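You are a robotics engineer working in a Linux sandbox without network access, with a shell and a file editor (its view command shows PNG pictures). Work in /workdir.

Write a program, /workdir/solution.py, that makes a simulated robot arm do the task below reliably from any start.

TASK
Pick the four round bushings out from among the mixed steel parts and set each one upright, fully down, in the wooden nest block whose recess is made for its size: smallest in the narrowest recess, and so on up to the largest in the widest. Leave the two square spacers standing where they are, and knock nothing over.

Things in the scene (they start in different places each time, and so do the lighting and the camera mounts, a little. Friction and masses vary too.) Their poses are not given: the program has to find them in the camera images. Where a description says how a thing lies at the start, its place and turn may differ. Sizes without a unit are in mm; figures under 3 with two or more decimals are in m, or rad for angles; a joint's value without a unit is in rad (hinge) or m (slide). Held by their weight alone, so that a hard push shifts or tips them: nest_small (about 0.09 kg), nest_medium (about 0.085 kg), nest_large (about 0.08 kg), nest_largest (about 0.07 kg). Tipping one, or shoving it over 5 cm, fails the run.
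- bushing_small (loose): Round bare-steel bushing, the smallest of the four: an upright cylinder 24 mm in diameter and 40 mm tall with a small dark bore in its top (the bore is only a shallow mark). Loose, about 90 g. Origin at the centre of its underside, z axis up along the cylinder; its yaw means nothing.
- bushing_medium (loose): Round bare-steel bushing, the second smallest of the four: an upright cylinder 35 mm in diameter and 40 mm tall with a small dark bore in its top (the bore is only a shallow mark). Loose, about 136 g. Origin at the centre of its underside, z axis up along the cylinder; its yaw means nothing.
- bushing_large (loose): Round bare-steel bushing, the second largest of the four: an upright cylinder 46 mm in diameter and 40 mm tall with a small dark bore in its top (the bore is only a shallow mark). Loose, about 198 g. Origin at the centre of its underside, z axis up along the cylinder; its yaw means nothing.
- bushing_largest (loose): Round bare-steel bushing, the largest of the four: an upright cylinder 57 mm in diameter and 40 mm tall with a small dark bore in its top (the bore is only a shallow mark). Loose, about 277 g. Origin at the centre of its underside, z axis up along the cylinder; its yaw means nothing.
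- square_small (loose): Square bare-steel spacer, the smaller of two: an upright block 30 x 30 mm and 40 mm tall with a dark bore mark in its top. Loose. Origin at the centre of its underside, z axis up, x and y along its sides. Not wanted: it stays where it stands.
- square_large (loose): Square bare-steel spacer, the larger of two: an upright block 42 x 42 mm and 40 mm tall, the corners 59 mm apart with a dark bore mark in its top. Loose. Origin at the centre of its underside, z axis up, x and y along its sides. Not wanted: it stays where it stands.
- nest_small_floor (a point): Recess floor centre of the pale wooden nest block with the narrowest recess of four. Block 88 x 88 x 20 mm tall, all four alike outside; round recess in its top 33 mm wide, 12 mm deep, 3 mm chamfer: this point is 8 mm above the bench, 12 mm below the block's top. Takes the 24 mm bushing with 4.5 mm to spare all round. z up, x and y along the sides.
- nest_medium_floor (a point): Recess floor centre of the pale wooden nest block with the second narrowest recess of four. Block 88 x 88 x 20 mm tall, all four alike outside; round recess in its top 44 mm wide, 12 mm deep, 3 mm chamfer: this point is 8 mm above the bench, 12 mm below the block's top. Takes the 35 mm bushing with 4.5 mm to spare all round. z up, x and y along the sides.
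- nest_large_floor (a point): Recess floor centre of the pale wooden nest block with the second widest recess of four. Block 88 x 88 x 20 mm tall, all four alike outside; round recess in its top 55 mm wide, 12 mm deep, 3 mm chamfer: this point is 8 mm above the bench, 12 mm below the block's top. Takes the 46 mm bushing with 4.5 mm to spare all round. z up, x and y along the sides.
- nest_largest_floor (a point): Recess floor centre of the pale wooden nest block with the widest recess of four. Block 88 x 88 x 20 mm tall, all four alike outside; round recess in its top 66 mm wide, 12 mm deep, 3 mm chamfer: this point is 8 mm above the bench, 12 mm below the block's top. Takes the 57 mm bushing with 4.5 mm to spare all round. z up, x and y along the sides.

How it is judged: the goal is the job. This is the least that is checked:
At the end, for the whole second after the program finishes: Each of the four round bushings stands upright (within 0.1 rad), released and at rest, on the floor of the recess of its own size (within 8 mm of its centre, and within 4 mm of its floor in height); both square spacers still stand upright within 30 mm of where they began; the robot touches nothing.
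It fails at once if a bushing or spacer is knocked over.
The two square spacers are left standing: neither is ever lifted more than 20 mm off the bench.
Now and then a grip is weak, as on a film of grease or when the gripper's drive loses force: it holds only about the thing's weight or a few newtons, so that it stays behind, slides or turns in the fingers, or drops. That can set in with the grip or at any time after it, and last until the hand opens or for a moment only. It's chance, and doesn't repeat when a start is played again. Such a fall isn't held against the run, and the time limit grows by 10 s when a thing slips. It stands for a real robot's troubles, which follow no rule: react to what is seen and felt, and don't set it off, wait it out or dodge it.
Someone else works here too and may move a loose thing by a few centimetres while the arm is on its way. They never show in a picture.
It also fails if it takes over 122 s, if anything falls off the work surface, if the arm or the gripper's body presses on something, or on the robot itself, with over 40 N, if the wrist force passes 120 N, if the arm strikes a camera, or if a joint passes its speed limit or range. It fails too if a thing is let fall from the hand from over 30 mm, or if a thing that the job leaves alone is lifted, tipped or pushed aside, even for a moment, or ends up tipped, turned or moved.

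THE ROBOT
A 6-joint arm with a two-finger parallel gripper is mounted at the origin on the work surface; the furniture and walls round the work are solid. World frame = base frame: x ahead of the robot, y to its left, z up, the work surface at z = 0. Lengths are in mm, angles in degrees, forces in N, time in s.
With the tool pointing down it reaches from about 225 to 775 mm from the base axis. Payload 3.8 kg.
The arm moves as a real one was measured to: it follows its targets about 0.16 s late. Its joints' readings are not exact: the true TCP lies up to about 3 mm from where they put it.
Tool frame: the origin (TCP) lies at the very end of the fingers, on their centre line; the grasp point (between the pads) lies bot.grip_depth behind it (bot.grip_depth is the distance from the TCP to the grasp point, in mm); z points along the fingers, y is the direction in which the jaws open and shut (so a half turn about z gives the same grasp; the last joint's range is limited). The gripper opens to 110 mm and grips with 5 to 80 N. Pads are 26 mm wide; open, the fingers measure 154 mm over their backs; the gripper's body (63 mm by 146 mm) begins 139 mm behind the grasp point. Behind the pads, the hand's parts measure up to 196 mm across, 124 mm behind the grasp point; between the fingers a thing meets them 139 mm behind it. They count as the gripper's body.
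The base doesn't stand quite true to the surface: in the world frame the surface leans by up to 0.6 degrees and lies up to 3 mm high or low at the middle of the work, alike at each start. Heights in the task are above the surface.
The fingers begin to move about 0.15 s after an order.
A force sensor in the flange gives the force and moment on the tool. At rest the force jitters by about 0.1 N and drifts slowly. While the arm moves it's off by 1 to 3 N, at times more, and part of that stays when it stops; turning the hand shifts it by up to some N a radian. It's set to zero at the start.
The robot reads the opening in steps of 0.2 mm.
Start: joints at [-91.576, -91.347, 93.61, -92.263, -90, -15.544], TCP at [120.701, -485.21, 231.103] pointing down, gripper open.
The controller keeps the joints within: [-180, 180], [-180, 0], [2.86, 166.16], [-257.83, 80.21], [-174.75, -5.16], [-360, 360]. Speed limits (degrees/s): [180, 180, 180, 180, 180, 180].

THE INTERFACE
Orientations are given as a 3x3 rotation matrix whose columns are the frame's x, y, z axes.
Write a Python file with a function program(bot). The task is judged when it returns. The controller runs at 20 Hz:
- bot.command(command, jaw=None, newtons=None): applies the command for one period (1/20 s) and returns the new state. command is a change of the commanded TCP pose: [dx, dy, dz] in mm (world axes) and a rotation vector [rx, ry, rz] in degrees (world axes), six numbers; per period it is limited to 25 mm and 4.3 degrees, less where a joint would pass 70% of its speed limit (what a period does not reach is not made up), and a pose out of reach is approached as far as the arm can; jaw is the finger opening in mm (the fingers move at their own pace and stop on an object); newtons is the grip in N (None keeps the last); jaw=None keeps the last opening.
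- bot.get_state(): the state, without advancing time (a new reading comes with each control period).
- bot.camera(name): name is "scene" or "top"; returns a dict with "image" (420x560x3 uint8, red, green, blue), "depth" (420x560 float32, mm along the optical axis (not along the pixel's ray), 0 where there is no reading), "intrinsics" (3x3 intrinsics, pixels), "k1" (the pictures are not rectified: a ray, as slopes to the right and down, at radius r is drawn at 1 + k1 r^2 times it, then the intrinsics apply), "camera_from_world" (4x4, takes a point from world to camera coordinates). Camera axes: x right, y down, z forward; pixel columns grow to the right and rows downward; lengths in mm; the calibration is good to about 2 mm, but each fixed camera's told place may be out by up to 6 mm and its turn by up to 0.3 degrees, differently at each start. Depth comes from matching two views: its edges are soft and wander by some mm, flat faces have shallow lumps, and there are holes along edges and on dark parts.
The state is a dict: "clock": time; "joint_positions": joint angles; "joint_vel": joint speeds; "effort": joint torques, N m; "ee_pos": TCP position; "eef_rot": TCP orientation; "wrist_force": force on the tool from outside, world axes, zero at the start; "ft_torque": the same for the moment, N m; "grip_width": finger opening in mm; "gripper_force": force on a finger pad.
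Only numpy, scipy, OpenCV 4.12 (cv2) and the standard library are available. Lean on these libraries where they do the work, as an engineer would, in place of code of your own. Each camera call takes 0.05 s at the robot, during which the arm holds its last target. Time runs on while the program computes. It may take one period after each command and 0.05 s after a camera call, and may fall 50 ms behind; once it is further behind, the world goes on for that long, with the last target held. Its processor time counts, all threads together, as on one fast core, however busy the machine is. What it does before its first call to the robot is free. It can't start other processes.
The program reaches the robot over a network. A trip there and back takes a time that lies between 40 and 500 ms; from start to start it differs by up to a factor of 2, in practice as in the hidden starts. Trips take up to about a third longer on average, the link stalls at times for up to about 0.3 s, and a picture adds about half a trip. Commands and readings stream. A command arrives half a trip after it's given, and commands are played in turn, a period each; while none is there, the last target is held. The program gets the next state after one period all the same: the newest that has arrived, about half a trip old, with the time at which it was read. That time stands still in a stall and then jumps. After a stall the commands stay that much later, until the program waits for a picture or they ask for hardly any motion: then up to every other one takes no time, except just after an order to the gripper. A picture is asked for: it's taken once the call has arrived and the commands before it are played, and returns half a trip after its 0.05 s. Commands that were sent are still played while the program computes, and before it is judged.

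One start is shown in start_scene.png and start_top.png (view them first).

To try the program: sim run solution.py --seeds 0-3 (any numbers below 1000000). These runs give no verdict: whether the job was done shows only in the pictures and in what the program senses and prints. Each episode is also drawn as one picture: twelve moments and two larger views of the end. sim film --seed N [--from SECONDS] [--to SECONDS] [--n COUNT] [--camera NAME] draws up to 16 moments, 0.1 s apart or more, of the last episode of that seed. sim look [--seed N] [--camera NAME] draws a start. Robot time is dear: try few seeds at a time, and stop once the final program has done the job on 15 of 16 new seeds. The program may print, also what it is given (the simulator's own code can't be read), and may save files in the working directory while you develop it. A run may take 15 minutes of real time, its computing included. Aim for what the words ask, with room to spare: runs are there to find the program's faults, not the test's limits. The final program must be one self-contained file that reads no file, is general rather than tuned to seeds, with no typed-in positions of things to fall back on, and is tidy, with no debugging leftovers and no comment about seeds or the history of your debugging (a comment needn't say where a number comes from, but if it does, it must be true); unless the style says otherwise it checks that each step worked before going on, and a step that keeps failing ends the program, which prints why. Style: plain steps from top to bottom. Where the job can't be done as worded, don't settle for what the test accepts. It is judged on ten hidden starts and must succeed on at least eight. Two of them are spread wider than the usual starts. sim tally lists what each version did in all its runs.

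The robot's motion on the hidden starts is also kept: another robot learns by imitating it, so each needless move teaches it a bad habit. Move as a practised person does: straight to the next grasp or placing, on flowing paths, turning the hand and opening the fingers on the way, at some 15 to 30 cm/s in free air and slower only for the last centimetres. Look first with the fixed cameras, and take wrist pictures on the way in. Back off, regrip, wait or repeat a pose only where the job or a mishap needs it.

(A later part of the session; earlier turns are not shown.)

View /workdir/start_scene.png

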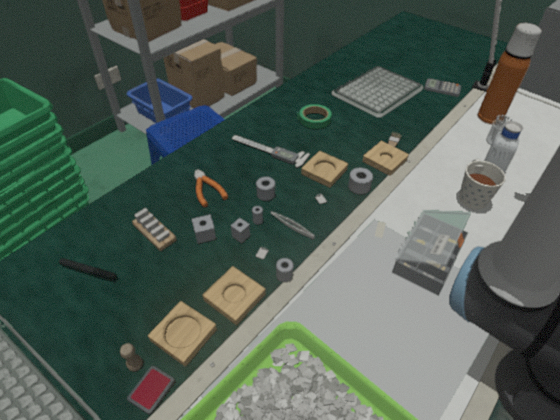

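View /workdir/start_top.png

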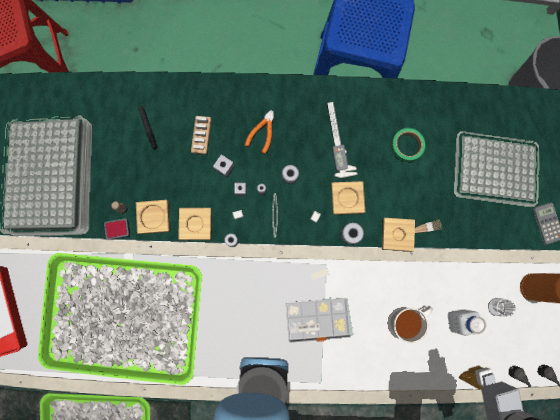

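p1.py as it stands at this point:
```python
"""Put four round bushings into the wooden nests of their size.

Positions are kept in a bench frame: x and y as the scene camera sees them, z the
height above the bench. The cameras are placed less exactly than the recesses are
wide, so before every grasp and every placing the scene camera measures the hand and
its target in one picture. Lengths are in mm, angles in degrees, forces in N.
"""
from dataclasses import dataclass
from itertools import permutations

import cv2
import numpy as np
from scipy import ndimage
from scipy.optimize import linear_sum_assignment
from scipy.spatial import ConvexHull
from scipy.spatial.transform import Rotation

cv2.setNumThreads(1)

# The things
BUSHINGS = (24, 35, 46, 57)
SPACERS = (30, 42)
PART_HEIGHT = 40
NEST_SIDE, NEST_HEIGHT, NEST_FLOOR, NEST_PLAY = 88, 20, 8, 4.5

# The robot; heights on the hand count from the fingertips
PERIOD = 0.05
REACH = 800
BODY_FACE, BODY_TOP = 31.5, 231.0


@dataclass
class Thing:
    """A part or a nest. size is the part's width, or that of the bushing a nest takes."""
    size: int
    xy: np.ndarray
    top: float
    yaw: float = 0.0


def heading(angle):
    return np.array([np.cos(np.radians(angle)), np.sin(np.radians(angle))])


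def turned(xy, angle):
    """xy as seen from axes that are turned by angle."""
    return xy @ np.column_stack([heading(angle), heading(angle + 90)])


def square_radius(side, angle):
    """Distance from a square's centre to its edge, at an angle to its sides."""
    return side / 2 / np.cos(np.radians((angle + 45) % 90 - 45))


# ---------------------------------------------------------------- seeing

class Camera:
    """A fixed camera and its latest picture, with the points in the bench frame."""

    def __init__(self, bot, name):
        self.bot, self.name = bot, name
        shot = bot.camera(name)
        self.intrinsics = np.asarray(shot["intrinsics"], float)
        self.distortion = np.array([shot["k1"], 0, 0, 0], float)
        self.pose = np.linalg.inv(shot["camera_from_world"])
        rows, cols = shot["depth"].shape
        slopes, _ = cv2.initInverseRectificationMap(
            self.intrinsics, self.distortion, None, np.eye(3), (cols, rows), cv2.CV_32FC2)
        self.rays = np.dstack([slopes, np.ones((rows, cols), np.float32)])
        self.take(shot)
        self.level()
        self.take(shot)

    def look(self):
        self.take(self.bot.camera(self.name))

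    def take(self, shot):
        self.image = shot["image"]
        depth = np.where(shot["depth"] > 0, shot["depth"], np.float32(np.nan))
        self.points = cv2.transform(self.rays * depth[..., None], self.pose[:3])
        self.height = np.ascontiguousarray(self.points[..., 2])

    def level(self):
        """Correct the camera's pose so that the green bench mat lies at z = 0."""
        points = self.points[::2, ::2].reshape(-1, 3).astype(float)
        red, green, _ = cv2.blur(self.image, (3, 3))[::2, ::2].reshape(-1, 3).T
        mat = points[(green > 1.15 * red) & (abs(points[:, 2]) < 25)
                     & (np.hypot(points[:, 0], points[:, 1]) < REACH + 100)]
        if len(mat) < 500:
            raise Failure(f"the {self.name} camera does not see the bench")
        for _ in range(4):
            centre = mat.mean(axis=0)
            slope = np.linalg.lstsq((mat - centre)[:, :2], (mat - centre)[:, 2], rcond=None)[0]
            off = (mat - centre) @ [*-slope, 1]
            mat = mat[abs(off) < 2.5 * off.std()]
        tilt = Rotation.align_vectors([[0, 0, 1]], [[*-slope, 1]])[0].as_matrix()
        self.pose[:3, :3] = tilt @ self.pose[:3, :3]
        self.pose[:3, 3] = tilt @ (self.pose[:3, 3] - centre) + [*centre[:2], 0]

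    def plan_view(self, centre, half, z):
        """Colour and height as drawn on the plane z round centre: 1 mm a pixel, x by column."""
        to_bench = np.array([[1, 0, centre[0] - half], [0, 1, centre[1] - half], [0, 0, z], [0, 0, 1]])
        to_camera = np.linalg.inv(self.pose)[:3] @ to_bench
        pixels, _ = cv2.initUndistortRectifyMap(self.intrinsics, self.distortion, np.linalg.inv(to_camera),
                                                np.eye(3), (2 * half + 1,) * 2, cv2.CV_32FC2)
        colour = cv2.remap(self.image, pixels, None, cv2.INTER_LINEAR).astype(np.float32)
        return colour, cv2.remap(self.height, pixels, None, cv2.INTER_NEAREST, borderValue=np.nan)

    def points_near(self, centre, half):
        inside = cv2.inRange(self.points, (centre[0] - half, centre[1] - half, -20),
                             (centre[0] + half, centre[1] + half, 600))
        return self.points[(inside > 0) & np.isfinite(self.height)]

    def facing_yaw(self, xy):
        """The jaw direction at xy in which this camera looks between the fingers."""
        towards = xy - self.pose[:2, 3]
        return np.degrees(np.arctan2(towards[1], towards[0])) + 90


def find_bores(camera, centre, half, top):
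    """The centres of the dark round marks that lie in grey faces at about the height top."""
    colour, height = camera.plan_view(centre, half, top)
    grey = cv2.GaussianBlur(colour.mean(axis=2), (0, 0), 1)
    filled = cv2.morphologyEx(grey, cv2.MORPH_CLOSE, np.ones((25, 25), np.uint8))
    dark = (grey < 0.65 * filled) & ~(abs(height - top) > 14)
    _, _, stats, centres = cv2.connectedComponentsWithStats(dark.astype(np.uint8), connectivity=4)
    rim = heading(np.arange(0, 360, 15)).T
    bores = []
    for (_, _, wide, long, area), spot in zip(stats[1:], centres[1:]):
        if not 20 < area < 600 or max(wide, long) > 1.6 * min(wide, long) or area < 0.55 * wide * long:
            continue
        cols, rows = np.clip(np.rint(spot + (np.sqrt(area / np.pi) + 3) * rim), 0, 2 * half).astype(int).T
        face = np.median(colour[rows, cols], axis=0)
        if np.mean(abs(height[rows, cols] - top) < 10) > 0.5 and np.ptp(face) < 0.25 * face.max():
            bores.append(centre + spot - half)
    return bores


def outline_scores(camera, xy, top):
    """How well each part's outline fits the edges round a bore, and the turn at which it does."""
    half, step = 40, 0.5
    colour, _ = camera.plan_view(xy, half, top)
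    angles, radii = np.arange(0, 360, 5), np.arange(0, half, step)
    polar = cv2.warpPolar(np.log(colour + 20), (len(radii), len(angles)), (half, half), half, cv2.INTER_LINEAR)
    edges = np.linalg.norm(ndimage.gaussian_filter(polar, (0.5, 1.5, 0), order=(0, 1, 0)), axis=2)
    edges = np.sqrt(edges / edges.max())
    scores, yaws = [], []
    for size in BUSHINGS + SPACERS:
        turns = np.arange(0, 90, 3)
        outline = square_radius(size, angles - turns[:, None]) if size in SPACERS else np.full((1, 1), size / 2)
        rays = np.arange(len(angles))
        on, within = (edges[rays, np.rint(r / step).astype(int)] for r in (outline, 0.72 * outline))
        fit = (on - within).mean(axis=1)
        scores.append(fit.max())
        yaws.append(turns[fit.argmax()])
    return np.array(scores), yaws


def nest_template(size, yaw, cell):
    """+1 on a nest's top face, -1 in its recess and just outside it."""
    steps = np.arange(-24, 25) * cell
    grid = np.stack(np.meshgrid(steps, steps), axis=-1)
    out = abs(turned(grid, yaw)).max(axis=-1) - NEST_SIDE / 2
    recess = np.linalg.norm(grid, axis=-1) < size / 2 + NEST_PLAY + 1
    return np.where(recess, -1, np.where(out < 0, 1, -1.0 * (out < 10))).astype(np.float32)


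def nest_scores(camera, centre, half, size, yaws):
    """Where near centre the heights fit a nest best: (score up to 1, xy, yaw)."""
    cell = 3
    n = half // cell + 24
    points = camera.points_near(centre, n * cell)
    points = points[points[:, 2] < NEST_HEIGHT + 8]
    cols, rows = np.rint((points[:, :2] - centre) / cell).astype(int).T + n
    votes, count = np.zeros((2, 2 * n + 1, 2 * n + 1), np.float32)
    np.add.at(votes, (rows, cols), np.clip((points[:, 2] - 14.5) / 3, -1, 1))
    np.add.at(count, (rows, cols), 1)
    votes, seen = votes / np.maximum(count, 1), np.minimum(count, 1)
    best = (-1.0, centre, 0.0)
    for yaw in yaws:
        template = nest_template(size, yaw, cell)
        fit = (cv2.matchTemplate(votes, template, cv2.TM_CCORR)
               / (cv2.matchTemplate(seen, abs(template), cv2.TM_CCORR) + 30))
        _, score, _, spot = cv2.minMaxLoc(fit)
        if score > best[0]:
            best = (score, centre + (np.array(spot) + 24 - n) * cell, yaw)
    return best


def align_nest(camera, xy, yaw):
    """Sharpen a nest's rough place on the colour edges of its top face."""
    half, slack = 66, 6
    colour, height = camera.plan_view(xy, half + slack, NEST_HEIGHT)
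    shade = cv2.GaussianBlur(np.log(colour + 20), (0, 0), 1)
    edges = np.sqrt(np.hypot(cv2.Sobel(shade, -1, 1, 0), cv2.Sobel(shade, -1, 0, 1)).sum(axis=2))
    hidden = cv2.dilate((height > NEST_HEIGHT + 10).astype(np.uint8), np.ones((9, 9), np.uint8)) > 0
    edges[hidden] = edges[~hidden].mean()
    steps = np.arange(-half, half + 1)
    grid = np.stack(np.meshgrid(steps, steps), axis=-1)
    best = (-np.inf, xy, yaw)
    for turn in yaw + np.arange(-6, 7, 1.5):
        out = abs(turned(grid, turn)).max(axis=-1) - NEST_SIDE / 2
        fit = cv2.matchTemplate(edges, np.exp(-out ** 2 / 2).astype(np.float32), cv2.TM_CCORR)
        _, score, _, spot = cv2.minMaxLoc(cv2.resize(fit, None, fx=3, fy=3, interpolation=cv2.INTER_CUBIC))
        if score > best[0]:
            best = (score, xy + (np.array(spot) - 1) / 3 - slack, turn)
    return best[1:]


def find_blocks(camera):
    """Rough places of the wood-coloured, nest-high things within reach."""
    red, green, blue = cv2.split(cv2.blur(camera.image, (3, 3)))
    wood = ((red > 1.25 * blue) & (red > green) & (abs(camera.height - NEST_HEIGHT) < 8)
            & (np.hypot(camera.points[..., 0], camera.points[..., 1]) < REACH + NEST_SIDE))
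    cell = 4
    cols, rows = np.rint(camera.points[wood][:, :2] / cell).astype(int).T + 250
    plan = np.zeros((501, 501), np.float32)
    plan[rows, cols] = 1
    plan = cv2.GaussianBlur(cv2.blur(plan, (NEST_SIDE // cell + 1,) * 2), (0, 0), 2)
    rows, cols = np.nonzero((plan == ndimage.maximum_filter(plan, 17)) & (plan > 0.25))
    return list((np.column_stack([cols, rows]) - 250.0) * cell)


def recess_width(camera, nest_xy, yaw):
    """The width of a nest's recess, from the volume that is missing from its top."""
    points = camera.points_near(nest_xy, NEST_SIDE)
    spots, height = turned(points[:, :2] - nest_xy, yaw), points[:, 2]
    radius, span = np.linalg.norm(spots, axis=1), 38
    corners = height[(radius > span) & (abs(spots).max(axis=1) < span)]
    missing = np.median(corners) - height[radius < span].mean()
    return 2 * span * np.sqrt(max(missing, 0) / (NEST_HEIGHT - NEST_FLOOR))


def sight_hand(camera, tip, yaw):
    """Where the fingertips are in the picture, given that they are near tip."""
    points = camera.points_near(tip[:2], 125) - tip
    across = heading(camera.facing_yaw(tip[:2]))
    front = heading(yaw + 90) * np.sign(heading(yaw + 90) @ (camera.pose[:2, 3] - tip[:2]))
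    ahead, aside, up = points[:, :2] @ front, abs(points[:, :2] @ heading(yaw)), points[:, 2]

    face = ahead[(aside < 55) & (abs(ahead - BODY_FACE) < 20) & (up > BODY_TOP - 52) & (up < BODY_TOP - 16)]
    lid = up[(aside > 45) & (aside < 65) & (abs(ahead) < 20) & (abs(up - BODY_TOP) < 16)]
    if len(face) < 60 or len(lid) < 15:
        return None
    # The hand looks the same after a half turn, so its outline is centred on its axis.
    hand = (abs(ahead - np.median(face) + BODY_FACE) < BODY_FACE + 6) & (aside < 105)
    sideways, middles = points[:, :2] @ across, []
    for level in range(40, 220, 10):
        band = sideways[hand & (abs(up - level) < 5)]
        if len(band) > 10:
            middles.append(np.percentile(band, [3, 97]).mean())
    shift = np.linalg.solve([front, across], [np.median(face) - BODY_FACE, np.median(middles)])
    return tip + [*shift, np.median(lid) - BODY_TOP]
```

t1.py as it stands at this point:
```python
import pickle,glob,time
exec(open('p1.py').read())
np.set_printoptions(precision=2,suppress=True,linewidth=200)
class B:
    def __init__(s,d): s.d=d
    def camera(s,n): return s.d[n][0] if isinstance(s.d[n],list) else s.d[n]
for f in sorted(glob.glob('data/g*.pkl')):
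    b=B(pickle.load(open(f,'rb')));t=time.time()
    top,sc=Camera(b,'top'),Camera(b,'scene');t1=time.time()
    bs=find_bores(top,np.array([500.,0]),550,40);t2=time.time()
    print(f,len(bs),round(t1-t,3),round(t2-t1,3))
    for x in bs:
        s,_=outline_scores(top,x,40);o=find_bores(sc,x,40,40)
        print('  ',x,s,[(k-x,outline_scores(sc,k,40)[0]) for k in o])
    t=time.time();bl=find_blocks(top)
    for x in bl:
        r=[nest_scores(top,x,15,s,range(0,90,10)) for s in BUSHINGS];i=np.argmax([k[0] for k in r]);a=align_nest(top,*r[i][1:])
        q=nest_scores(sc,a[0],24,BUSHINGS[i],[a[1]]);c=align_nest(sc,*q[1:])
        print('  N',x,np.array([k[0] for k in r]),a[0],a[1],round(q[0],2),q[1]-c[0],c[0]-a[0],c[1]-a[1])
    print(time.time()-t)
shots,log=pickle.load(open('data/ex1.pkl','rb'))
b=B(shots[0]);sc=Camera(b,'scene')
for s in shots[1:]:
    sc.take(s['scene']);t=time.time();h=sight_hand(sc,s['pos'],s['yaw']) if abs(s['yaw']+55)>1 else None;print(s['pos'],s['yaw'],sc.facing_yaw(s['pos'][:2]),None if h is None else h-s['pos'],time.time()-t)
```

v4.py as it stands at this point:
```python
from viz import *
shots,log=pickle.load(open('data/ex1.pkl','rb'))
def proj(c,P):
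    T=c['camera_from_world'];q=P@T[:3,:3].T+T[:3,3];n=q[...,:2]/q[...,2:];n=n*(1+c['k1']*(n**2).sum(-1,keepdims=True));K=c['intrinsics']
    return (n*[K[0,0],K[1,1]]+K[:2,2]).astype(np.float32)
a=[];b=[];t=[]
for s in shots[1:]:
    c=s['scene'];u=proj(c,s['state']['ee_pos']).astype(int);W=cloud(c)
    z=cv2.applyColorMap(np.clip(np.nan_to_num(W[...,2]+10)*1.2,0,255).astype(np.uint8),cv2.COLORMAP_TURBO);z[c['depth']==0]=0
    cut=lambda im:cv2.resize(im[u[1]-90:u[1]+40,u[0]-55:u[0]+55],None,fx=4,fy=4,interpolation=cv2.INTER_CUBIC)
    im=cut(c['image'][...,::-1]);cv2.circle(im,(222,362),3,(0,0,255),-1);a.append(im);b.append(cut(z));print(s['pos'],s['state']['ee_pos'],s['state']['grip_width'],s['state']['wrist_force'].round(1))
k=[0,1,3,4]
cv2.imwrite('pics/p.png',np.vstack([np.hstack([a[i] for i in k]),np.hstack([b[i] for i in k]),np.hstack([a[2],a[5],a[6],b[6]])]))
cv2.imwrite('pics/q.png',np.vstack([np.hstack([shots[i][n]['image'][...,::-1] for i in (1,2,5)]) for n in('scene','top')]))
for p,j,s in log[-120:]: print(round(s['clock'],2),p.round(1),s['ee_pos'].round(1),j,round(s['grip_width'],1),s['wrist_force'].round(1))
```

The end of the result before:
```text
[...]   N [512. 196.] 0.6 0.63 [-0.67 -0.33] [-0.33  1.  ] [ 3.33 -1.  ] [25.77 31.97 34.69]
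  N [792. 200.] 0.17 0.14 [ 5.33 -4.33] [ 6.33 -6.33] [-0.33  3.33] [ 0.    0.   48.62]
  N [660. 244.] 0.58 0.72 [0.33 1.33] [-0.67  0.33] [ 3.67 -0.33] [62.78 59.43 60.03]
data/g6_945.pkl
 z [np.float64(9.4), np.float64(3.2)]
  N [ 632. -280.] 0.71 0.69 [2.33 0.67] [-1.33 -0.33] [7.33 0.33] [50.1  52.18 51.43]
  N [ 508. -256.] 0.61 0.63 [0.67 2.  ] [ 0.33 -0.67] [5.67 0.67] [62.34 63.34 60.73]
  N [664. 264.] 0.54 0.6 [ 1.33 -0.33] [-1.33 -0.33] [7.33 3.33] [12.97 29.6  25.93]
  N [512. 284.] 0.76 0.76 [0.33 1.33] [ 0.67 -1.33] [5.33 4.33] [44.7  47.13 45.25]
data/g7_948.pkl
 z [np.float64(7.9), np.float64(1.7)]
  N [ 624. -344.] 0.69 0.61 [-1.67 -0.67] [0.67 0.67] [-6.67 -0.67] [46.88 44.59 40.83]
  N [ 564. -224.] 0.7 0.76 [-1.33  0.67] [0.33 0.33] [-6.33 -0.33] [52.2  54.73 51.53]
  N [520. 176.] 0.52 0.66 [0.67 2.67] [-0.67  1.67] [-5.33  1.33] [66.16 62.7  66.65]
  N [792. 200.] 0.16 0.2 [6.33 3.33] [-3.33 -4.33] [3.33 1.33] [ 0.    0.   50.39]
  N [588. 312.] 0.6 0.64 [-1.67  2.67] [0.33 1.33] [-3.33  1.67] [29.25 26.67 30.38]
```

```bash
cd /workdir; python3 - <<'E'
s=open('p1.py').read()
a=s.index("def recess_width");b=s.index("def sight_hand(")
s=s[:a]+'''def recess_width(camera, xy):
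    """The width of the recess in the nest at xy, from its area at half its depth."""
    span, middle = 36, (NEST_HEIGHT + NEST_FLOOR) / 2
    _, height = camera.plan_view(xy, span, middle)
    disc = np.hypot(*np.mgrid[-span:span + 1, -span:span + 1]) < span
    return 2 * span * np.sqrt(np.mean(height[disc] < middle))


'''+s[b:]
s=s.replace('''@dataclass
class Thing''','''# The way of working
TRAVEL_SPEED, CLIMB_SPEED, APPROACH_SPEED, TOUCH_SPEED = 270, 200, 100, 10
TURN_RATE = 60
GRIP_FORCE = 30
GRIP_HEIGHT = 18
GRASP_GAP, RELEASE_GAP = 11, 7
HEADROOM = 18
CONTACT = 3.0
TRIES = 4


class Failure(Exception):
    """The job cannot go on."""


class Mishap(Exception):
    """A step did not work and is worth another try."""


@dataclass(eq=False)
class Thing''')
open('p1.py','w').write(s)
E
cat > p2.py <<'E'


def identify_parts(camera, centre, half, top):
    """The steel parts whose top faces show round centre at the height top."""
    parts = []
    for xy in find_bores(camera, centre, half, top):
        scores, yaws = outline_scores(camera, xy, top)
        kind = scores.argmax()
        if scores[kind] > 0.2:
            parts.append(Thing((BUSHINGS + SPACERS)[kind], xy, top, yaws[kind]))
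    return parts


class Bench:
    """What stands on the bench, as the two cameras last saw it."""

    def __init__(self, bot):
        self.top, self.scene = Camera(bot, "top"), Camera(bot, "scene")
        self.parts, shifts = self.survey_parts()
        self.disagreement = np.median(shifts, axis=0)
        self.top.pose[:2, 3] += self.disagreement
        self.top.points[..., :2] += self.disagreement
        self.nests = self.survey_nests()
        self.clutter = self.survey_clutter()

    def survey_parts(self):
        """Find the six parts and tell them apart; also say how far the cameras disagree on each."""
        sizes, found = BUSHINGS + SPACERS, []
        for xy in find_bores(self.top, np.array([REACH / 2 + 150, 0]), 550, PART_HEIGHT):
            again = find_bores(self.scene, xy, 45, PART_HEIGHT)
            if again:
                twin = min(again, key=lambda other: np.linalg.norm(other - xy))
                scores, yaws = outline_scores(self.top, xy, PART_HEIGHT)
                found.append((scores + outline_scores(self.scene, twin, PART_HEIGHT)[0], yaws, twin, twin - xy))
        if len(found) < len(sizes):
            raise Mishap(f"only {len(found)} of the six steel parts are to be seen")
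        parts, shifts = {}, []
        for index, kind in zip(*linear_sum_assignment([item[0] for item in found], maximize=True)):
            scores, yaws, xy, shift = found[index]
            if scores[kind] < 0.4:
                raise Mishap(f"nothing looks like the {sizes[kind]} mm part")
            parts[sizes[kind]] = Thing(sizes[kind], xy, PART_HEIGHT, yaws[kind])
            shifts.append(shift)
        return parts, shifts

    def survey_nests(self):
        """Find the four nests and rank them by the width of their recesses."""
        usual = np.mean(BUSHINGS)
        fits = [nest_scores(self.top, xy, 12, usual, range(0, 90, 10)) for xy in find_blocks(self.top)]
        fits = sorted((fit for fit in fits if fit[0] > 0.4), key=lambda fit: -fit[0])[:len(BUSHINGS)]
        if len(fits) < len(BUSHINGS):
            raise Mishap(f"only {len(fits)} of the four nests are to be seen")
        found = []
        for _, rough, turn in fits:
            from_above, turn = align_nest(self.top, rough, turn)
            xy, turn = align_nest(self.scene, from_above, turn)
            found.append((recess_width(self.top, from_above) + recess_width(self.scene, xy), xy, turn))
        found.sort(key=lambda item: item[0])
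        return {size: Thing(size, xy, NEST_HEIGHT, turn) for size, (_, xy, turn) in zip(BUSHINGS, found)}

    def survey_clutter(self):
        """Points on everything else that rises from the bench, short of the robot."""
        level = cv2.erode(np.nan_to_num(self.top.height), np.ones((3, 3), np.uint8))
        rough = cv2.dilate(np.nan_to_num(self.top.height), np.ones((3, 3), np.uint8)) - level
        points = self.top.points[(level > 10) & (level < 200) & (rough < 30)][::2]
        for part in self.parts.values():
            points = points[np.linalg.norm(points[:, :2] - part.xy, axis=1) > 0.71 * part.size + 8]
        for nest in self.nests.values():
            points = points[abs(turned(points[:, :2] - nest.xy, nest.yaw)).max(axis=1) > NEST_SIDE / 2 + 8]
        return points

    def obstacles(self, without=None):
        """Points on the upper edges of all that the hand must keep clear of."""
        angles, points = np.arange(0, 360, 7.5), [self.clutter]
        edges = [(nest, square_radius(NEST_SIDE, angles)) for nest in self.nests.values()]
        edges += [(part, square_radius(part.size, angles) if part.size in SPACERS else part.size / 2)
                  for part in self.parts.values() if part is not without]
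        for thing, radius in edges:
            xy = thing.xy + (radius * heading(angles + thing.yaw)).T
            points.append(np.column_stack([xy, np.full(len(xy), thing.top)]))
        return np.vstack(points)


# ---------------------------------------------------------------- moving

class Arm:
    """The hand, pointing down, steered in the bench frame."""

    def __init__(self, bot, offset):
        self.bot, self.state = bot, bot.get_state()
        self.offset = np.array([*offset, 0.0])
        self.command = np.array(self.state["ee_pos"], float)
        jaws = np.asarray(self.state["eef_rot"])[:, 1]
        self.yaw = np.degrees(np.arctan2(jaws[1], jaws[0]))
        self.holding = None

    @property
    def target(self):
        return self.command + self.offset

    @property
    def tip(self):
        return self.state["ee_pos"] + self.offset

    @property
    def load(self):
        return self.state["wrist_force"][2]

    def step(self, move=(0, 0, 0), turn=0.0, jaw=None):
        """One control period. Raises Mishap if the jaws have closed on what they held."""
        self.state = self.bot.command([*move, 0, 0, turn], jaw, GRIP_FORCE)
        self.command += move
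        self.yaw += turn
        if self.holding and self.state["grip_width"] < self.holding - 3:
            self.holding = None
            raise Mishap("the bushing slipped out of the fingers")

    def follow(self, points, yaw=None, jaw=None, speed=TRAVEL_SPEED, blend=0.5, stop_load=None):
        """Flow through the points, turning to yaw and setting the jaws once the way leads sideways.

        Returns False if the hand was pushed up by more than stop_load on the way.
        """
        path = np.vstack([self.target, *points])
        legs = np.diff(path, axis=0)
        sideways = np.linalg.norm(legs[:, :2], axis=1) + 1e-6
        turns = (0 if yaw is None else yaw - self.yaw) * sideways / sideways.sum()
        times = np.max([np.linalg.norm(legs, axis=1) / speed, abs(legs[:, 2]) / CLIMB_SPEED,
                        abs(turns) / TURN_RATE], axis=0)
        times = np.concatenate([[0], np.cumsum(times + 1e-6)])
        poses = np.column_stack([path, np.concatenate([[0], np.cumsum(turns)])])
        ticks = np.arange(0, times[-1] + PERIOD, PERIOD)
        steps = np.diff([np.interp(ticks, times, values) for values in poses.T], axis=1)
        window = np.hanning(round(blend / PERIOD) + 1)[1:-1]
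        steps = np.array([np.convolve(values, window / window.sum()) for values in steps]).T
        for step in steps:
            away = np.linalg.norm(self.target[:2] - path[0, :2]) > 10
            self.step(step[:3], step[3], jaw if away else None)
            if stop_load is not None and self.load > stop_load:
                return False
        self.step(jaw=jaw) if jaw is not None and not away else None
        return True

    def settle(self, within):
        """Let the arm catch up with its target."""
        for _ in range(20):
            if np.linalg.norm(self.tip - self.target) < within:
                return
            self.step()
        self.command = np.array(self.state["ee_pos"], float)

    def ease_off(self):
        """Take back the part of the commands that a contact has blocked."""
        self.step(np.clip(self.tip - self.target, -12, 12))

    def set_jaws(self, opening):
        """Move the fingers until they have the opening or grip something; returns their width."""
        for _ in range(40):
            before = self.state["grip_width"]
            self.step(jaw=opening)
            width = self.state["grip_width"]
            gripping = self.state["gripper_force"] > 0.6 * GRIP_FORCE and abs(width - before) < 0.5
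            if abs(width - opening) < 4 or (opening < width and gripping):
                break
        return width


def route(start, goal, obstacles, radius, hang):
    """The lowest way without dips from start to goal, for a hand of this radius with hang below its tips."""
    length = np.linalg.norm(goal[:2] - start[:2])
    if length < 1:
        return [goal]
    direction = (goal - start)[:2] / length
    along, aside = turned(obstacles[:, :2] - start[:2], np.degrees(np.arctan2(direction[1], direction[0]))).T
    span = np.sqrt(np.maximum(radius ** 2 - aside ** 2, 0))
    near = (span > 0) & (along + span > 0) & (along - span < length)
    heights = obstacles[near, 2] + hang + HEADROOM
    profile = [np.column_stack([np.clip(along[near] + side * span[near], 0, length), heights]) for side in (-1, 1)]
    profile = np.vstack([[[0, -100], [length, -100], [0, start[2]], [length, goal[2]]], *profile])
    corners = profile[ConvexHull(profile).vertices]
    corners = corners[corners[:, 1] > -100]
    return [[*(start[:2] + s * direction), z] for s, z in corners[corners[:, 0].argsort()]] + [goal]


def choose_yaw(bench, arm, part, xy, tip_height, opening):
    """A jaw direction at xy with room for the fingers, a clear view between them and little turning."""
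    facing = bench.scene.facing_yaw(xy)
    facing += 180 * np.round((arm.yaw - facing) / 180)
    points = bench.obstacles(without=part) - [*xy, tip_height]
    points = points[(points[:, 2] > 0) & (np.linalg.norm(points[:, :2], axis=1) < 150)]
    thickness = 6 + 0.4 * np.minimum(points[:, 2], 90)

    def cost(yaw):
        along, aside = abs(turned(points[:, :2], yaw)).T
        room = np.hypot(np.maximum(along - opening / 2 - thickness, 0), np.maximum(aside - 13, 0)).min(initial=99)
        return 15 * max(12 - room, 0) + max(abs(yaw - facing) - 12, 0) + 0.3 * abs(yaw - arm.yaw)

    return min(facing + np.arange(-45, 46, 3), key=cost)


# ---------------------------------------------------------------- the job

def look_at_hand(bench, arm):
    """Take a scene picture and learn from it where the hand really is."""
    arm.settle(6)
    bench.scene.look()
    arm.state = arm.bot.get_state()
    seen = sight_hand(bench.scene, arm.tip, arm.yaw)
    if seen is None or np.linalg.norm(seen - arm.tip) > 20:
        raise Mishap("the scene camera does not show the hand where it should be")
    arm.offset = seen - arm.state["ee_pos"]


def pick(bench, arm, part):
    """Go to a bushing and grip it."""
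    opening = part.size + 2 * GRASP_GAP
    for _ in range(TRIES):
        grip_height = part.top - PART_HEIGHT + GRIP_HEIGHT
        yaw = choose_yaw(bench, arm, part, part.xy, grip_height, opening)
        above = np.array([*part.xy, part.top + HEADROOM])
        radius = max(opening, arm.state["grip_width"]) / 2 + 25
        arm.follow(route(arm.target, above, bench.obstacles(), radius, 0), yaw, opening)

        look_at_hand(bench, arm)
        seen = identify_parts(bench.scene, part.xy, 100, part.top)
        if part.size not in [other.size for other in seen]:
            raise Mishap("the bushing is no longer where it was")
        for other in seen:
            known = bench.parts[other.size]
            known.xy, known.yaw = other.xy, other.yaw
        if np.linalg.norm(part.xy - arm.target[:2]) < 12:
            break
    else:
        raise Mishap("the bushing keeps moving")

    over = [*part.xy, part.top + 8]
    if not arm.follow([over, [*part.xy, grip_height]], speed=APPROACH_SPEED, blend=0.3,
                      stop_load=arm.load + 2 * CONTACT):
        arm.ease_off()
        raise Mishap("a finger met something on the way down")
    width = arm.set_jaws(0)
    if abs(width - part.size) > 3:
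        raise Mishap(f"the jaws closed to {width:.0f} mm")
    arm.holding = part.size


def place(bench, arm, part, nest):
    """Carry the gripped bushing to its nest, set it down and let go."""
    opening = part.size + 2 * RELEASE_GAP
    seated = NEST_FLOOR + GRIP_HEIGHT
    yaw = choose_yaw(bench, arm, part, nest.xy, seated, opening)
    above = np.array([*nest.xy, NEST_HEIGHT + HEADROOM + GRIP_HEIGHT])
    arm.follow(route(arm.target, above, bench.obstacles(without=part), part.size / 2 + 25, GRIP_HEIGHT), yaw)

    look_at_hand(bench, arm)
    score, xy, turn = nest_scores(bench.scene, nest.xy, 60, nest.size, nest.yaw + np.array([0, -10, 10]))
    xy, turn = align_nest(bench.scene, xy, turn)
    top = arm.tip[2] - GRIP_HEIGHT + PART_HEIGHT
    print("DBG nest", round(score, 2), xy - nest.xy, turn - nest.yaw, "bore",
          [turned(b - arm.tip[:2], arm.yaw) for b in find_bores(bench.scene, arm.tip[:2], 45, top)])
    if np.linalg.norm(xy - nest.xy) > 4:
        nest.xy, nest.yaw = xy, turn

    free = arm.load
    touched = not arm.follow([[*nest.xy, seated + 20], [*nest.xy, seated + 2]], speed=APPROACH_SPEED, blend=0.35,
                             stop_load=free + CONTACT)
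    while not touched and arm.target[2] > seated - 8:
        arm.step([0, 0, -TOUCH_SPEED * PERIOD])
        touched = arm.load > free + CONTACT
    print("DBG touch", touched, arm.tip[2] - seated, arm.target[2] - seated, "ee z", arm.state["ee_pos"][2])
    arm.ease_off()
    arm.holding = None
    arm.set_jaws(opening)
    part.xy, part.top = nest.xy.copy(), NEST_FLOOR + PART_HEIGHT


def shortest_order(bench, start):
    """The order of the bushings that needs the least travel."""
    def empty_travel(order):
        stops = [start] + [bench.nests[size].xy for size in order]
        return sum(np.linalg.norm(bench.parts[size].xy - stop) for size, stop in zip(order, stops))
    return min(permutations(BUSHINGS), key=empty_travel)


def program(bot):
    bench = Bench(bot)
    arm = Arm(bot, bench.disagreement / 2)
    for size in shortest_order(bench, arm.target[:2]):
        part, nest = bench.parts[size], bench.nests[size]
        print("DBG", size, arm.state["clock"], part.xy, nest.xy)
        for _ in range(3):
            try:
                was = part.xy
                pick(bench, arm, part)
                print("DBG picked", arm.offset, part.xy - was, arm.state["grip_width"])
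                place(bench, arm, part, nest)
                print("DBG placed", arm.offset)
                break
            except Mishap as why:
                print("MISHAP", arm.state["clock"], why)
                arm.holding = None
                arm.follow([arm.target + [0, 0, 80]])
                arm.settle(1)
                bench.scene.look()
                bench.top.look()
                break
    arm.follow([arm.target + [0, 0, 80]])
    arm.settle(1)
    bench.scene.look()
    print("DBG end", [(p.size, (p.xy - bench.nests[p.size].xy).round(1)) for p in identify_parts(bench.scene, np.array([550, 0]), 450, 48) if p.size in BUSHINGS])
E
cat > logger.py <<'E'

_program = program
def program(bot):
    import pickle, os, time
    np.set_printoptions(precision=1, suppress=True, linewidth=200)
    log, shots = [], []
    class Spy:
        grip_depth = bot.grip_depth
        def get_state(s): return bot.get_state()
        def camera(s, n):
            c = bot.camera(n); shots.append((n, c, bot.get_state(), len(log))); return c
        def command(s, c, jaw=None, newtons=None):
            st = bot.command(c, jaw, newtons); log.append((list(c), jaw, st)); return st
    try:
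        _program(Spy())
    finally:
        key = "%.0f" % (shots[0][1]["camera_from_world"][:3, 3] @ [100, 10, 1] % 100000)
        print("LOG", key)
        pickle.dump((log, shots), open("data/r%s.pkl" % key, "wb"))
E
cat p1.py p2.py logger.py > dev.py
cat > t3.py <<'E'
exec(open('t1.py').read().split('for f in')[0].replace("open('p1.py').read()","open('dev.py').read()"))
for f in sorted(glob.glob('data/g*.pkl')):
    b=B(pickle.load(open(f,'rb')));t=time.time();be=Bench(b);print(f,time.time()-t,len(be.clutter),[(n.xy.round(),round(recess_width(be.top,n.xy)),round(recess_width(be.scene,n.xy))) for n in be.nests.values()])
    o=shortest_order(be,np.array([121,-485]));print(o,np.array(route(np.array([121,-485,231.]),np.array([*be.parts[o[0]].xy,58]),be.obstacles(),80,0)).round().tolist())
E
python3 t3.py
```

```text
data/g0_875.pkl 0.6664457321166992 8587 [(array([ 629., -263.]), 27, 24), (array([514., 274.]), 47, 41), (array([ 506., -350.]), 50, 48), (array([632., 261.]), 60, 60)]
(46, 24, 57, 35) [[121.0, -485.0, 231.0], [498.0, -183.0, 58.0], [498.0, -183.0, 58.0]]
data/g1_915.pkl 0.6668262481689453 8594 [(array([ 592., -261.]), 30, 24), (array([671., 183.]), 42, 38), (array([625., 305.]), 48, 51), (array([ 531., -391.]), 57, 56)]
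(35, 46, 24, 57) [[121.0, -485.0, 231.0], [583.0, -68.0, 58.0], [583.0, -68.0, 58.0]]
data/g2_911.pkl 0.861748456954956 8716 [(array([ 541., -396.]), 27, 23), (array([569., 301.]), 39, 41), (array([ 517., -250.]), 53, 49), (array([531., 180.]), 64, 62)]
(46, 35, 57, 24) [[121.0, -485.0, 231.0], [515.0, -115.0, 58.0], [515.0, -115.0, 58.0]]
data/g3_909.pkl 0.6082746982574463 8407 [(array([ 615., -365.]), 24, 22), (array([507., 323.]), 43, 42), (array([641., 332.]), 49, 49), (array([ 535., -239.]), 60, 60)]
(35, 57, 46, 24) [[121.0, -485.0, 231.0], [508.0, 7.0, 58.0], [508.0, 7.0, 58.0]]
data/g4_913.pkl 0.617182731628418 8634 [(array([650., 235.]), 32, 28), (array([519., 248.]), 41, 38), (array([ 518., -372.]), 50, 48), (array([ 521., -249.]), 56, 60)]
(24, 57, 35, 46) [[121.0, -485.0, 231.0], [638.0, -102.0, 58.0], [638.0, -102.0, 58.0]]
data/g5_942.pkl 0.5830836296081543 8095 [(array([519., 195.]), 35, 29), (array([ 518., -379.]), 42, 33), (array([ 647., -322.]), 49, 47), (array([663., 245.]), 60, 60)]
(57, 24, 35, 46) [[121.0, -485.0, 231.0], [514.0, -167.0, 58.0], [514.0, -167.0, 58.0]]
data/g6_945.pkl 0.5837650299072266 8339 [(array([670., 268.]), 26, 27), (array([520., 290.]), 45, 41), (array([ 640., -281.]), 51, 51), (array([ 516., -257.]), 60, 61)]
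(57, 46, 24, 35) [[121.0, -485.0, 231.0], [520.0, -120.0, 58.0], [520.0, -120.0, 58.0]]
data/g7_948.pkl 0.5644071102142334 8712 [(array([583., 314.]), 30, 29), (array([ 619., -344.]), 41, 38), (array([ 559., -225.]), 52, 49), (array([514., 178.]), 67, 63)]
(35, 46, 57, 24) [[121.0, -485.0, 231.0], [479.0, 25.0, 58.0], [479.0, 25.0, 58.0]]
```

```bash
cd /workdir; cat > t4.py <<'E'
exec(open('t1.py').read().split('for f in')[0].replace("open('p1.py').read()","open('dev.py').read()"))
rows=[]
for f in sorted(glob.glob('data/g*.pkl')):
    b=B(pickle.load(open(f,'rb')));be=Bench(b);row=[]
    for cam in (be.top,be.scene):
      out=[]
      for n in be.nests.values():
        xy=align_nest(cam,n.xy,n.yaw)[0]
        col,_=cam.plan_view(xy,55,20);row.append(cv2.resize(col[...,::-1].astype(np.uint8),None,fx=2,fy=2))
        g=np.log(col.mean(2)+20);pol=cv2.warpPolar(g,(80,72),(55,55),40,cv2.INTER_LINEAR)
        e=abs(ndimage.gaussian_filter(pol,(1,1.5),order=(0,1)));pr=ndimage.gaussian_filter1d(np.sqrt(e).mean(0),2);pr[:20]=0
        out.append((pr.argmax(),round(float(pr.max()/np.median(pr[20:])),1)))
      print(cam.name,[(int(a),b) for a,b in out],end=' ')
    print();rows.append(np.hstack(row))
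cv2.imwrite('pics/p.png',np.vstack(rows))
E
python3 t4.py
```

View /workdir/pics/p.png

```text
top [(33, 3.0), (45, 2.3), (56, 2.5), (71, 2.2)] scene [(25, 2.9), (43, 1.8), (47, 1.3), (63, 1.6)] 
top [(38, 3.1), (39, 3.0), (54, 2.1), (66, 2.5)] scene [(26, 2.7), (41, 1.6), (53, 1.5), (57, 1.2)] 
top [(36, 3.0), (44, 2.6), (60, 2.2), (68, 3.2)] scene [(35, 2.8), (42, 1.4), (51, 1.2), (64, 1.5)] 
top [(26, 3.4), (46, 1.8), (58, 1.6), (67, 2.6)] scene [(20, 2.1), (41, 2.2), (52, 1.6), (57, 1.4)] 
top [(34, 3.8), (44, 2.9), (56, 3.2), (62, 4.2)] scene [(31, 4.0), (42, 2.1), (50, 1.3), (61, 1.3)] 
top [(34, 3.3), (44, 2.5), (57, 2.6), (66, 2.9)] scene [(31, 3.3), (37, 1.3), (49, 1.2), (63, 1.7)] 
top [(38, 2.9), (44, 2.5), (49, 2.5), (60, 2.7)] scene [(30, 3.3), (43, 1.8), (46, 1.2), (61, 1.3)] 
top [(34, 3.8), (49, 2.5), (50, 3.0), (66, 3.1)] scene [(29, 3.4), (35, 1.3), (50, 1.2), (64, 1.6)]
```

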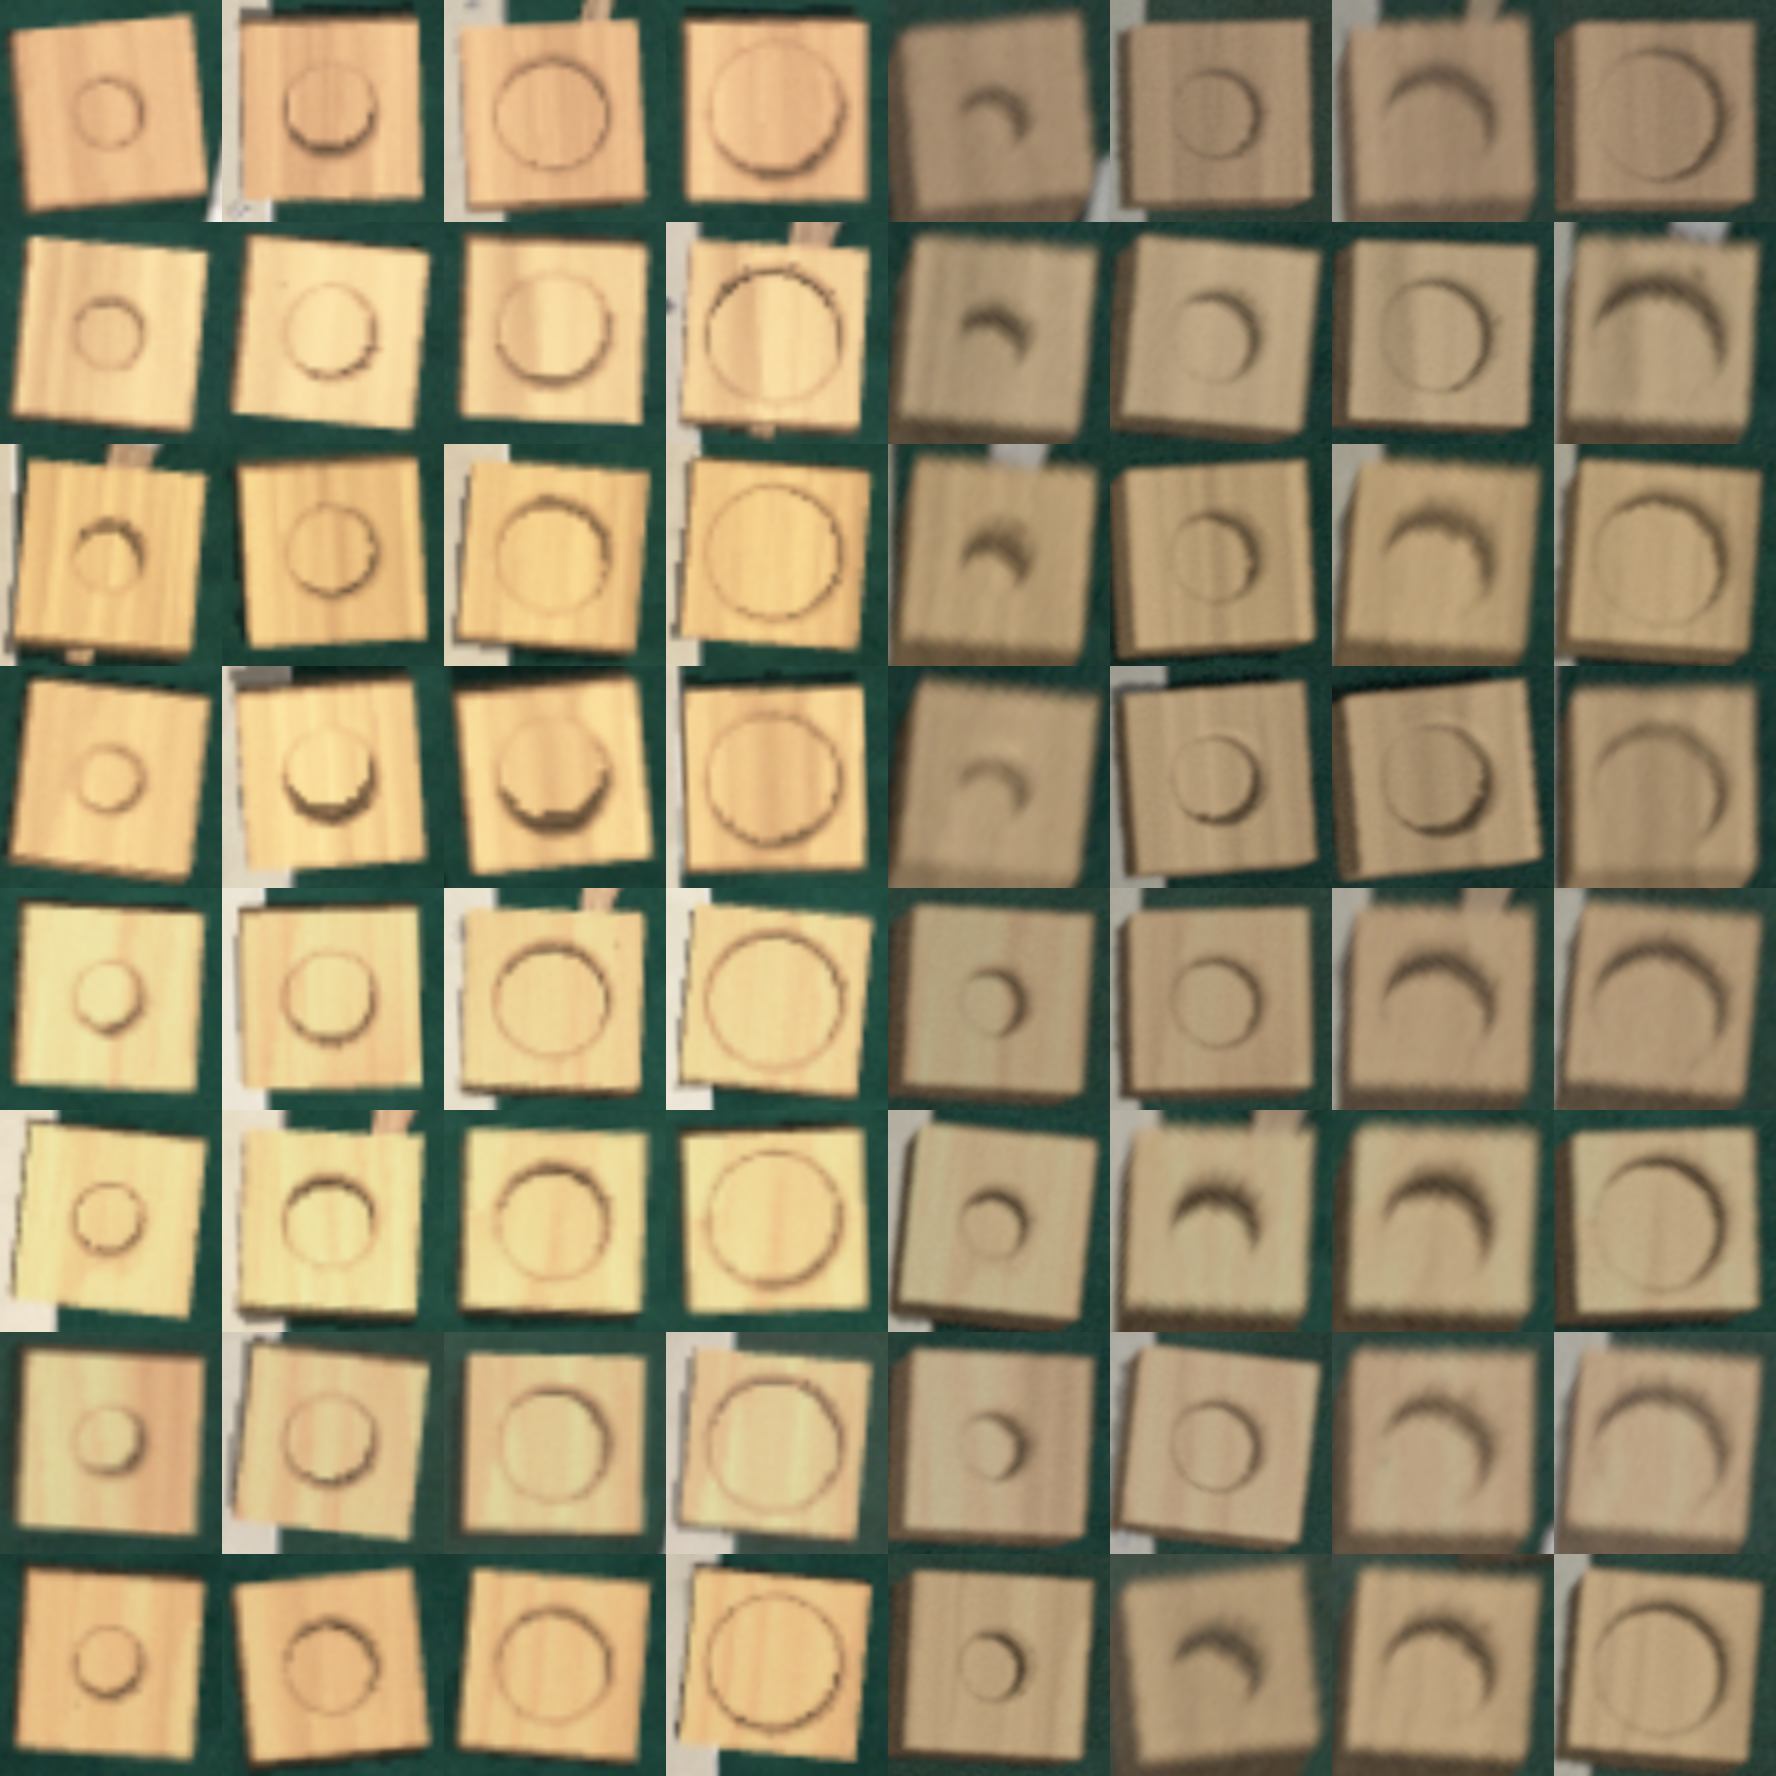

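```bash
cd /workdir; python3 - <<'E'
s=open('p1.py').read()
a=s.index("def recess_width");b=s.index("def sight_hand(")
s=s[:a]+'''def recess_width(camera, xy):
    """The width of the recess in the nest at xy: the mean of its dark ring's and its hollow's."""
    span, middle = 37, (NEST_HEIGHT + NEST_FLOOR) / 2
    colour, height = camera.plan_view(xy, span, middle)
    radius = np.rint(np.hypot(*np.mgrid[-span:span + 1, -span:span + 1]))
    shades = ndimage.mean(np.log(colour.mean(axis=2) + 20), radius, np.arange(span + 1))
    ring = 10 + ndimage.gaussian_filter1d(shades, 2, order=2)[10:-1].argmax()
    hollow = span * np.sqrt(np.mean(height[radius < span] < middle))
    return ring + hollow


'''+s[b:]
open('p1.py','w').write(s)
s=open('p2.py').read()
s=s.replace("recess_width(self.top, from_above) + recess_width(self.scene, xy)","2 * recess_width(self.top, from_above) + recess_width(self.scene, xy)")
s=s.replace('''+ 8]
        return points
''','''+ 8]
        # Thin rims and caps read too low, so tall things get a wider berth.
        points[:, 2] = np.minimum(1.3 * points[:, 2], 200)
        return points
''')
open('p2.py','w').write(s)
E
cat p1.py p2.py logger.py > dev.py; sed -i 's/recess_width(be.top,n.xy)/recess_width(be.top,align_nest(be.top,n.xy,n.yaw)[0])/' t3.py; python3 t3.py; sim run dev.py --seeds 0-1
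```

```text
data/g0_875.pkl 0.641160249710083 8587 [(array([ 629., -263.]), 30, 27), (array([514., 274.]), 45, 41), (array([ 506., -350.]), 52, 50), (array([632., 261.]), 63, 62)]
(46, 24, 57, 35) [[121.0, -485.0, 231.0], [498.0, -183.0, 58.0], [498.0, -183.0, 58.0]]
data/g1_915.pkl 0.651911735534668 8594 [(array([ 592., -261.]), 32, 27), (array([671., 183.]), 43, 40), (array([625., 305.]), 51, 53), (array([ 531., -391.]), 62, 59)]
(35, 46, 24, 57) [[121.0, -485.0, 231.0], [583.0, -68.0, 58.0], [583.0, -68.0, 58.0]]
data/g2_911.pkl 0.5808103084564209 8716 [(array([ 541., -396.]), 29, 25), (array([569., 301.]), 42, 42), (array([ 517., -250.]), 54, 51), (array([531., 180.]), 65, 63)]
(46, 35, 57, 24) [[121.0, -485.0, 231.0], [389.0, -233.0, 116.0], [515.0, -115.0, 58.0], [515.0, -115.0, 58.0]]
data/g3_909.pkl 0.5701971054077148 8407 [(array([ 615., -365.]), 28, 25), (array([507., 323.]), 43, 42), (array([641., 332.]), 52, 51), (array([ 535., -239.]), 62, 61)]
(35, 57, 46, 24) [[121.0, -485.0, 231.0], [346.0, -199.0, 140.0], [508.0, 7.0, 58.0], [508.0, 7.0, 58.0]]
data/g4_913.pkl 0.6070957183837891 8634 [(array([650., 235.]), 33, 29), (array([519., 248.]), 43, 40), (array([ 518., -372.]), 52, 50), (array([ 521., -249.]), 61, 62)]
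(24, 57, 35, 46) [[121.0, -485.0, 231.0], [638.0, -102.0, 58.0], [638.0, -102.0, 58.0]]
data/g5_942.pkl 0.5834171772003174 8095 [(array([519., 195.]), 34, 31), (array([ 518., -379.]), 43, 38), (array([ 647., -322.]), 52, 50), (array([663., 245.]), 63, 62)]
(57, 24, 35, 46) [[121.0, -485.0, 231.0], [514.0, -167.0, 58.0], [514.0, -167.0, 58.0]]
data/g6_945.pkl 0.6752340793609619 8339 [(array([670., 268.]), 30, 29), (array([520., 290.]), 45, 42), (array([ 640., -281.]), 53, 52), (array([ 516., -257.]), 64, 63)]
(57, 46, 24, 35) [[121.0, -485.0, 231.0], [395.0, -234.0, 114.0], [520.0, -120.0, 58.0], [520.0, -120.0, 58.0]]
data/g7_948.pkl 0.5916199684143066 8712 [(array([583., 314.]), 32, 31), (array([ 619., -344.]), 43, 39), (array([ 559., -225.]), 54, 51), (array([514., 178.]), 67, 64)]
(35, 46, 57, 24) [[121.0, -485.0, 231.0], [338.0, -175.0, 144.0], [346.0, -165.0, 140.0], [479.0, 25.0, 58.0], [479.0, 25.0, 58.0]]
seed 0: ran (21.26 s, 0.29 s of it while the program computed)
  peaks (forces smoothed over 0.04 s; joint_speed as a share of its limit): {'wrist_N': 15.17, 'joint_speed': 0.18}
  printed:
    DBG 46 0.5167 [ 498.2 -183.2] [ 506.  -349.7]
    DBG picked [-5.9 -5.6  0.7] [ 0.1 -0.2] 43.228
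    DBG nest 0.65 [0.7 1. ] 1.5 bore [array([-0.3, -5.1])]
    DBG touch True -2.3727981753928837 -4.5000000000000036 ee z 25.652589021152185
    DBG placed [-4.4 -3.5 -2. ]
    DBG 24 6.875 [654.1 -41.2] [ 628.7 -262.7]
    DBG picked [-0.5 -3.9 -0.1] [0.5 0.1] 21.008
    MISHAP 10.15 the bushing slipped out of the fingers
    DBG 57 11.15 [ 650.1 -116.8] [632.  261.3]
    MISHAP 13.325 the jaws closed to 54 mm
    DBG 35 14.375 [552.6 168.9] [514. 274.]
    MISHAP 17.4583 the jaws closed to 31 mm
    DBG end [(46, array([ 0.5, -2.1]))]
    LOG 5850
seed 1: stopped at 20.26 s: the force at the wrist passed 120 N (20.26 s, 0.15 s of it while the program computed)
  peaks (forces smoothed over 0.04 s; joint_speed as a share of its limit): {'wrist_N': 120.71, 'joint_speed': 0.2}
  printed:
    DBG 46 0.3833 [ 514.6 -114.8] [ 516.7 -249.7]
    DBG picked [ 7.8 -6.   1. ] [ 0.1 -0. ] 43.228
    DBG nest 0.67 [0.3 0. ] -1.5 bore [array([-1.8, -1. ])]
    DBG touch True -1.3183191922430701 -3.5000000000000036 ee z 25.396752483099743
    DBG placed [ 8.8 -5.1 -0.7]
    DBG 35 6.7583 [701.7 -49.1] [568.7 301. ]
    DBG picked [ 9.4 -3.5  0.7] [0.1 0. ] 32.118
    DBG nest 0.8 [0.3 4.7] -1.5 bore [array([-3.8,  0.9])]
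    DBG touch True 0.8124616886195284 -1.5000000000000036 ee z 25.10712595626712
    DBG placed [11.  -0.5  1.7]
    DBG 57 13.0333 [671.9 151.5] [531.  180.3]
    DBG picked [8.8 0.2 1. ] [ 0. -0.] 54.338
    DBG nest 0.73 [-3.3  6.3] -6.0 bore [array([1.7, 2.3])]
    DBG touch True 12.339763055020342 2.1612615344897677 ee z 37.01898797752517
    DBG placed [ 8.5 -4.   1.3]
    DBG 24 17.6583 [482.4  91.6] [ 540.7 -396.3]
    MISHAP 20.175 a finger met something on the way down
    LOG 5087
seed 0 drawn, picture: /workdir/pics/film_11_0.png
seed 1 drawn, picture: /workdir/pics/film_11_1.png
2 run
```

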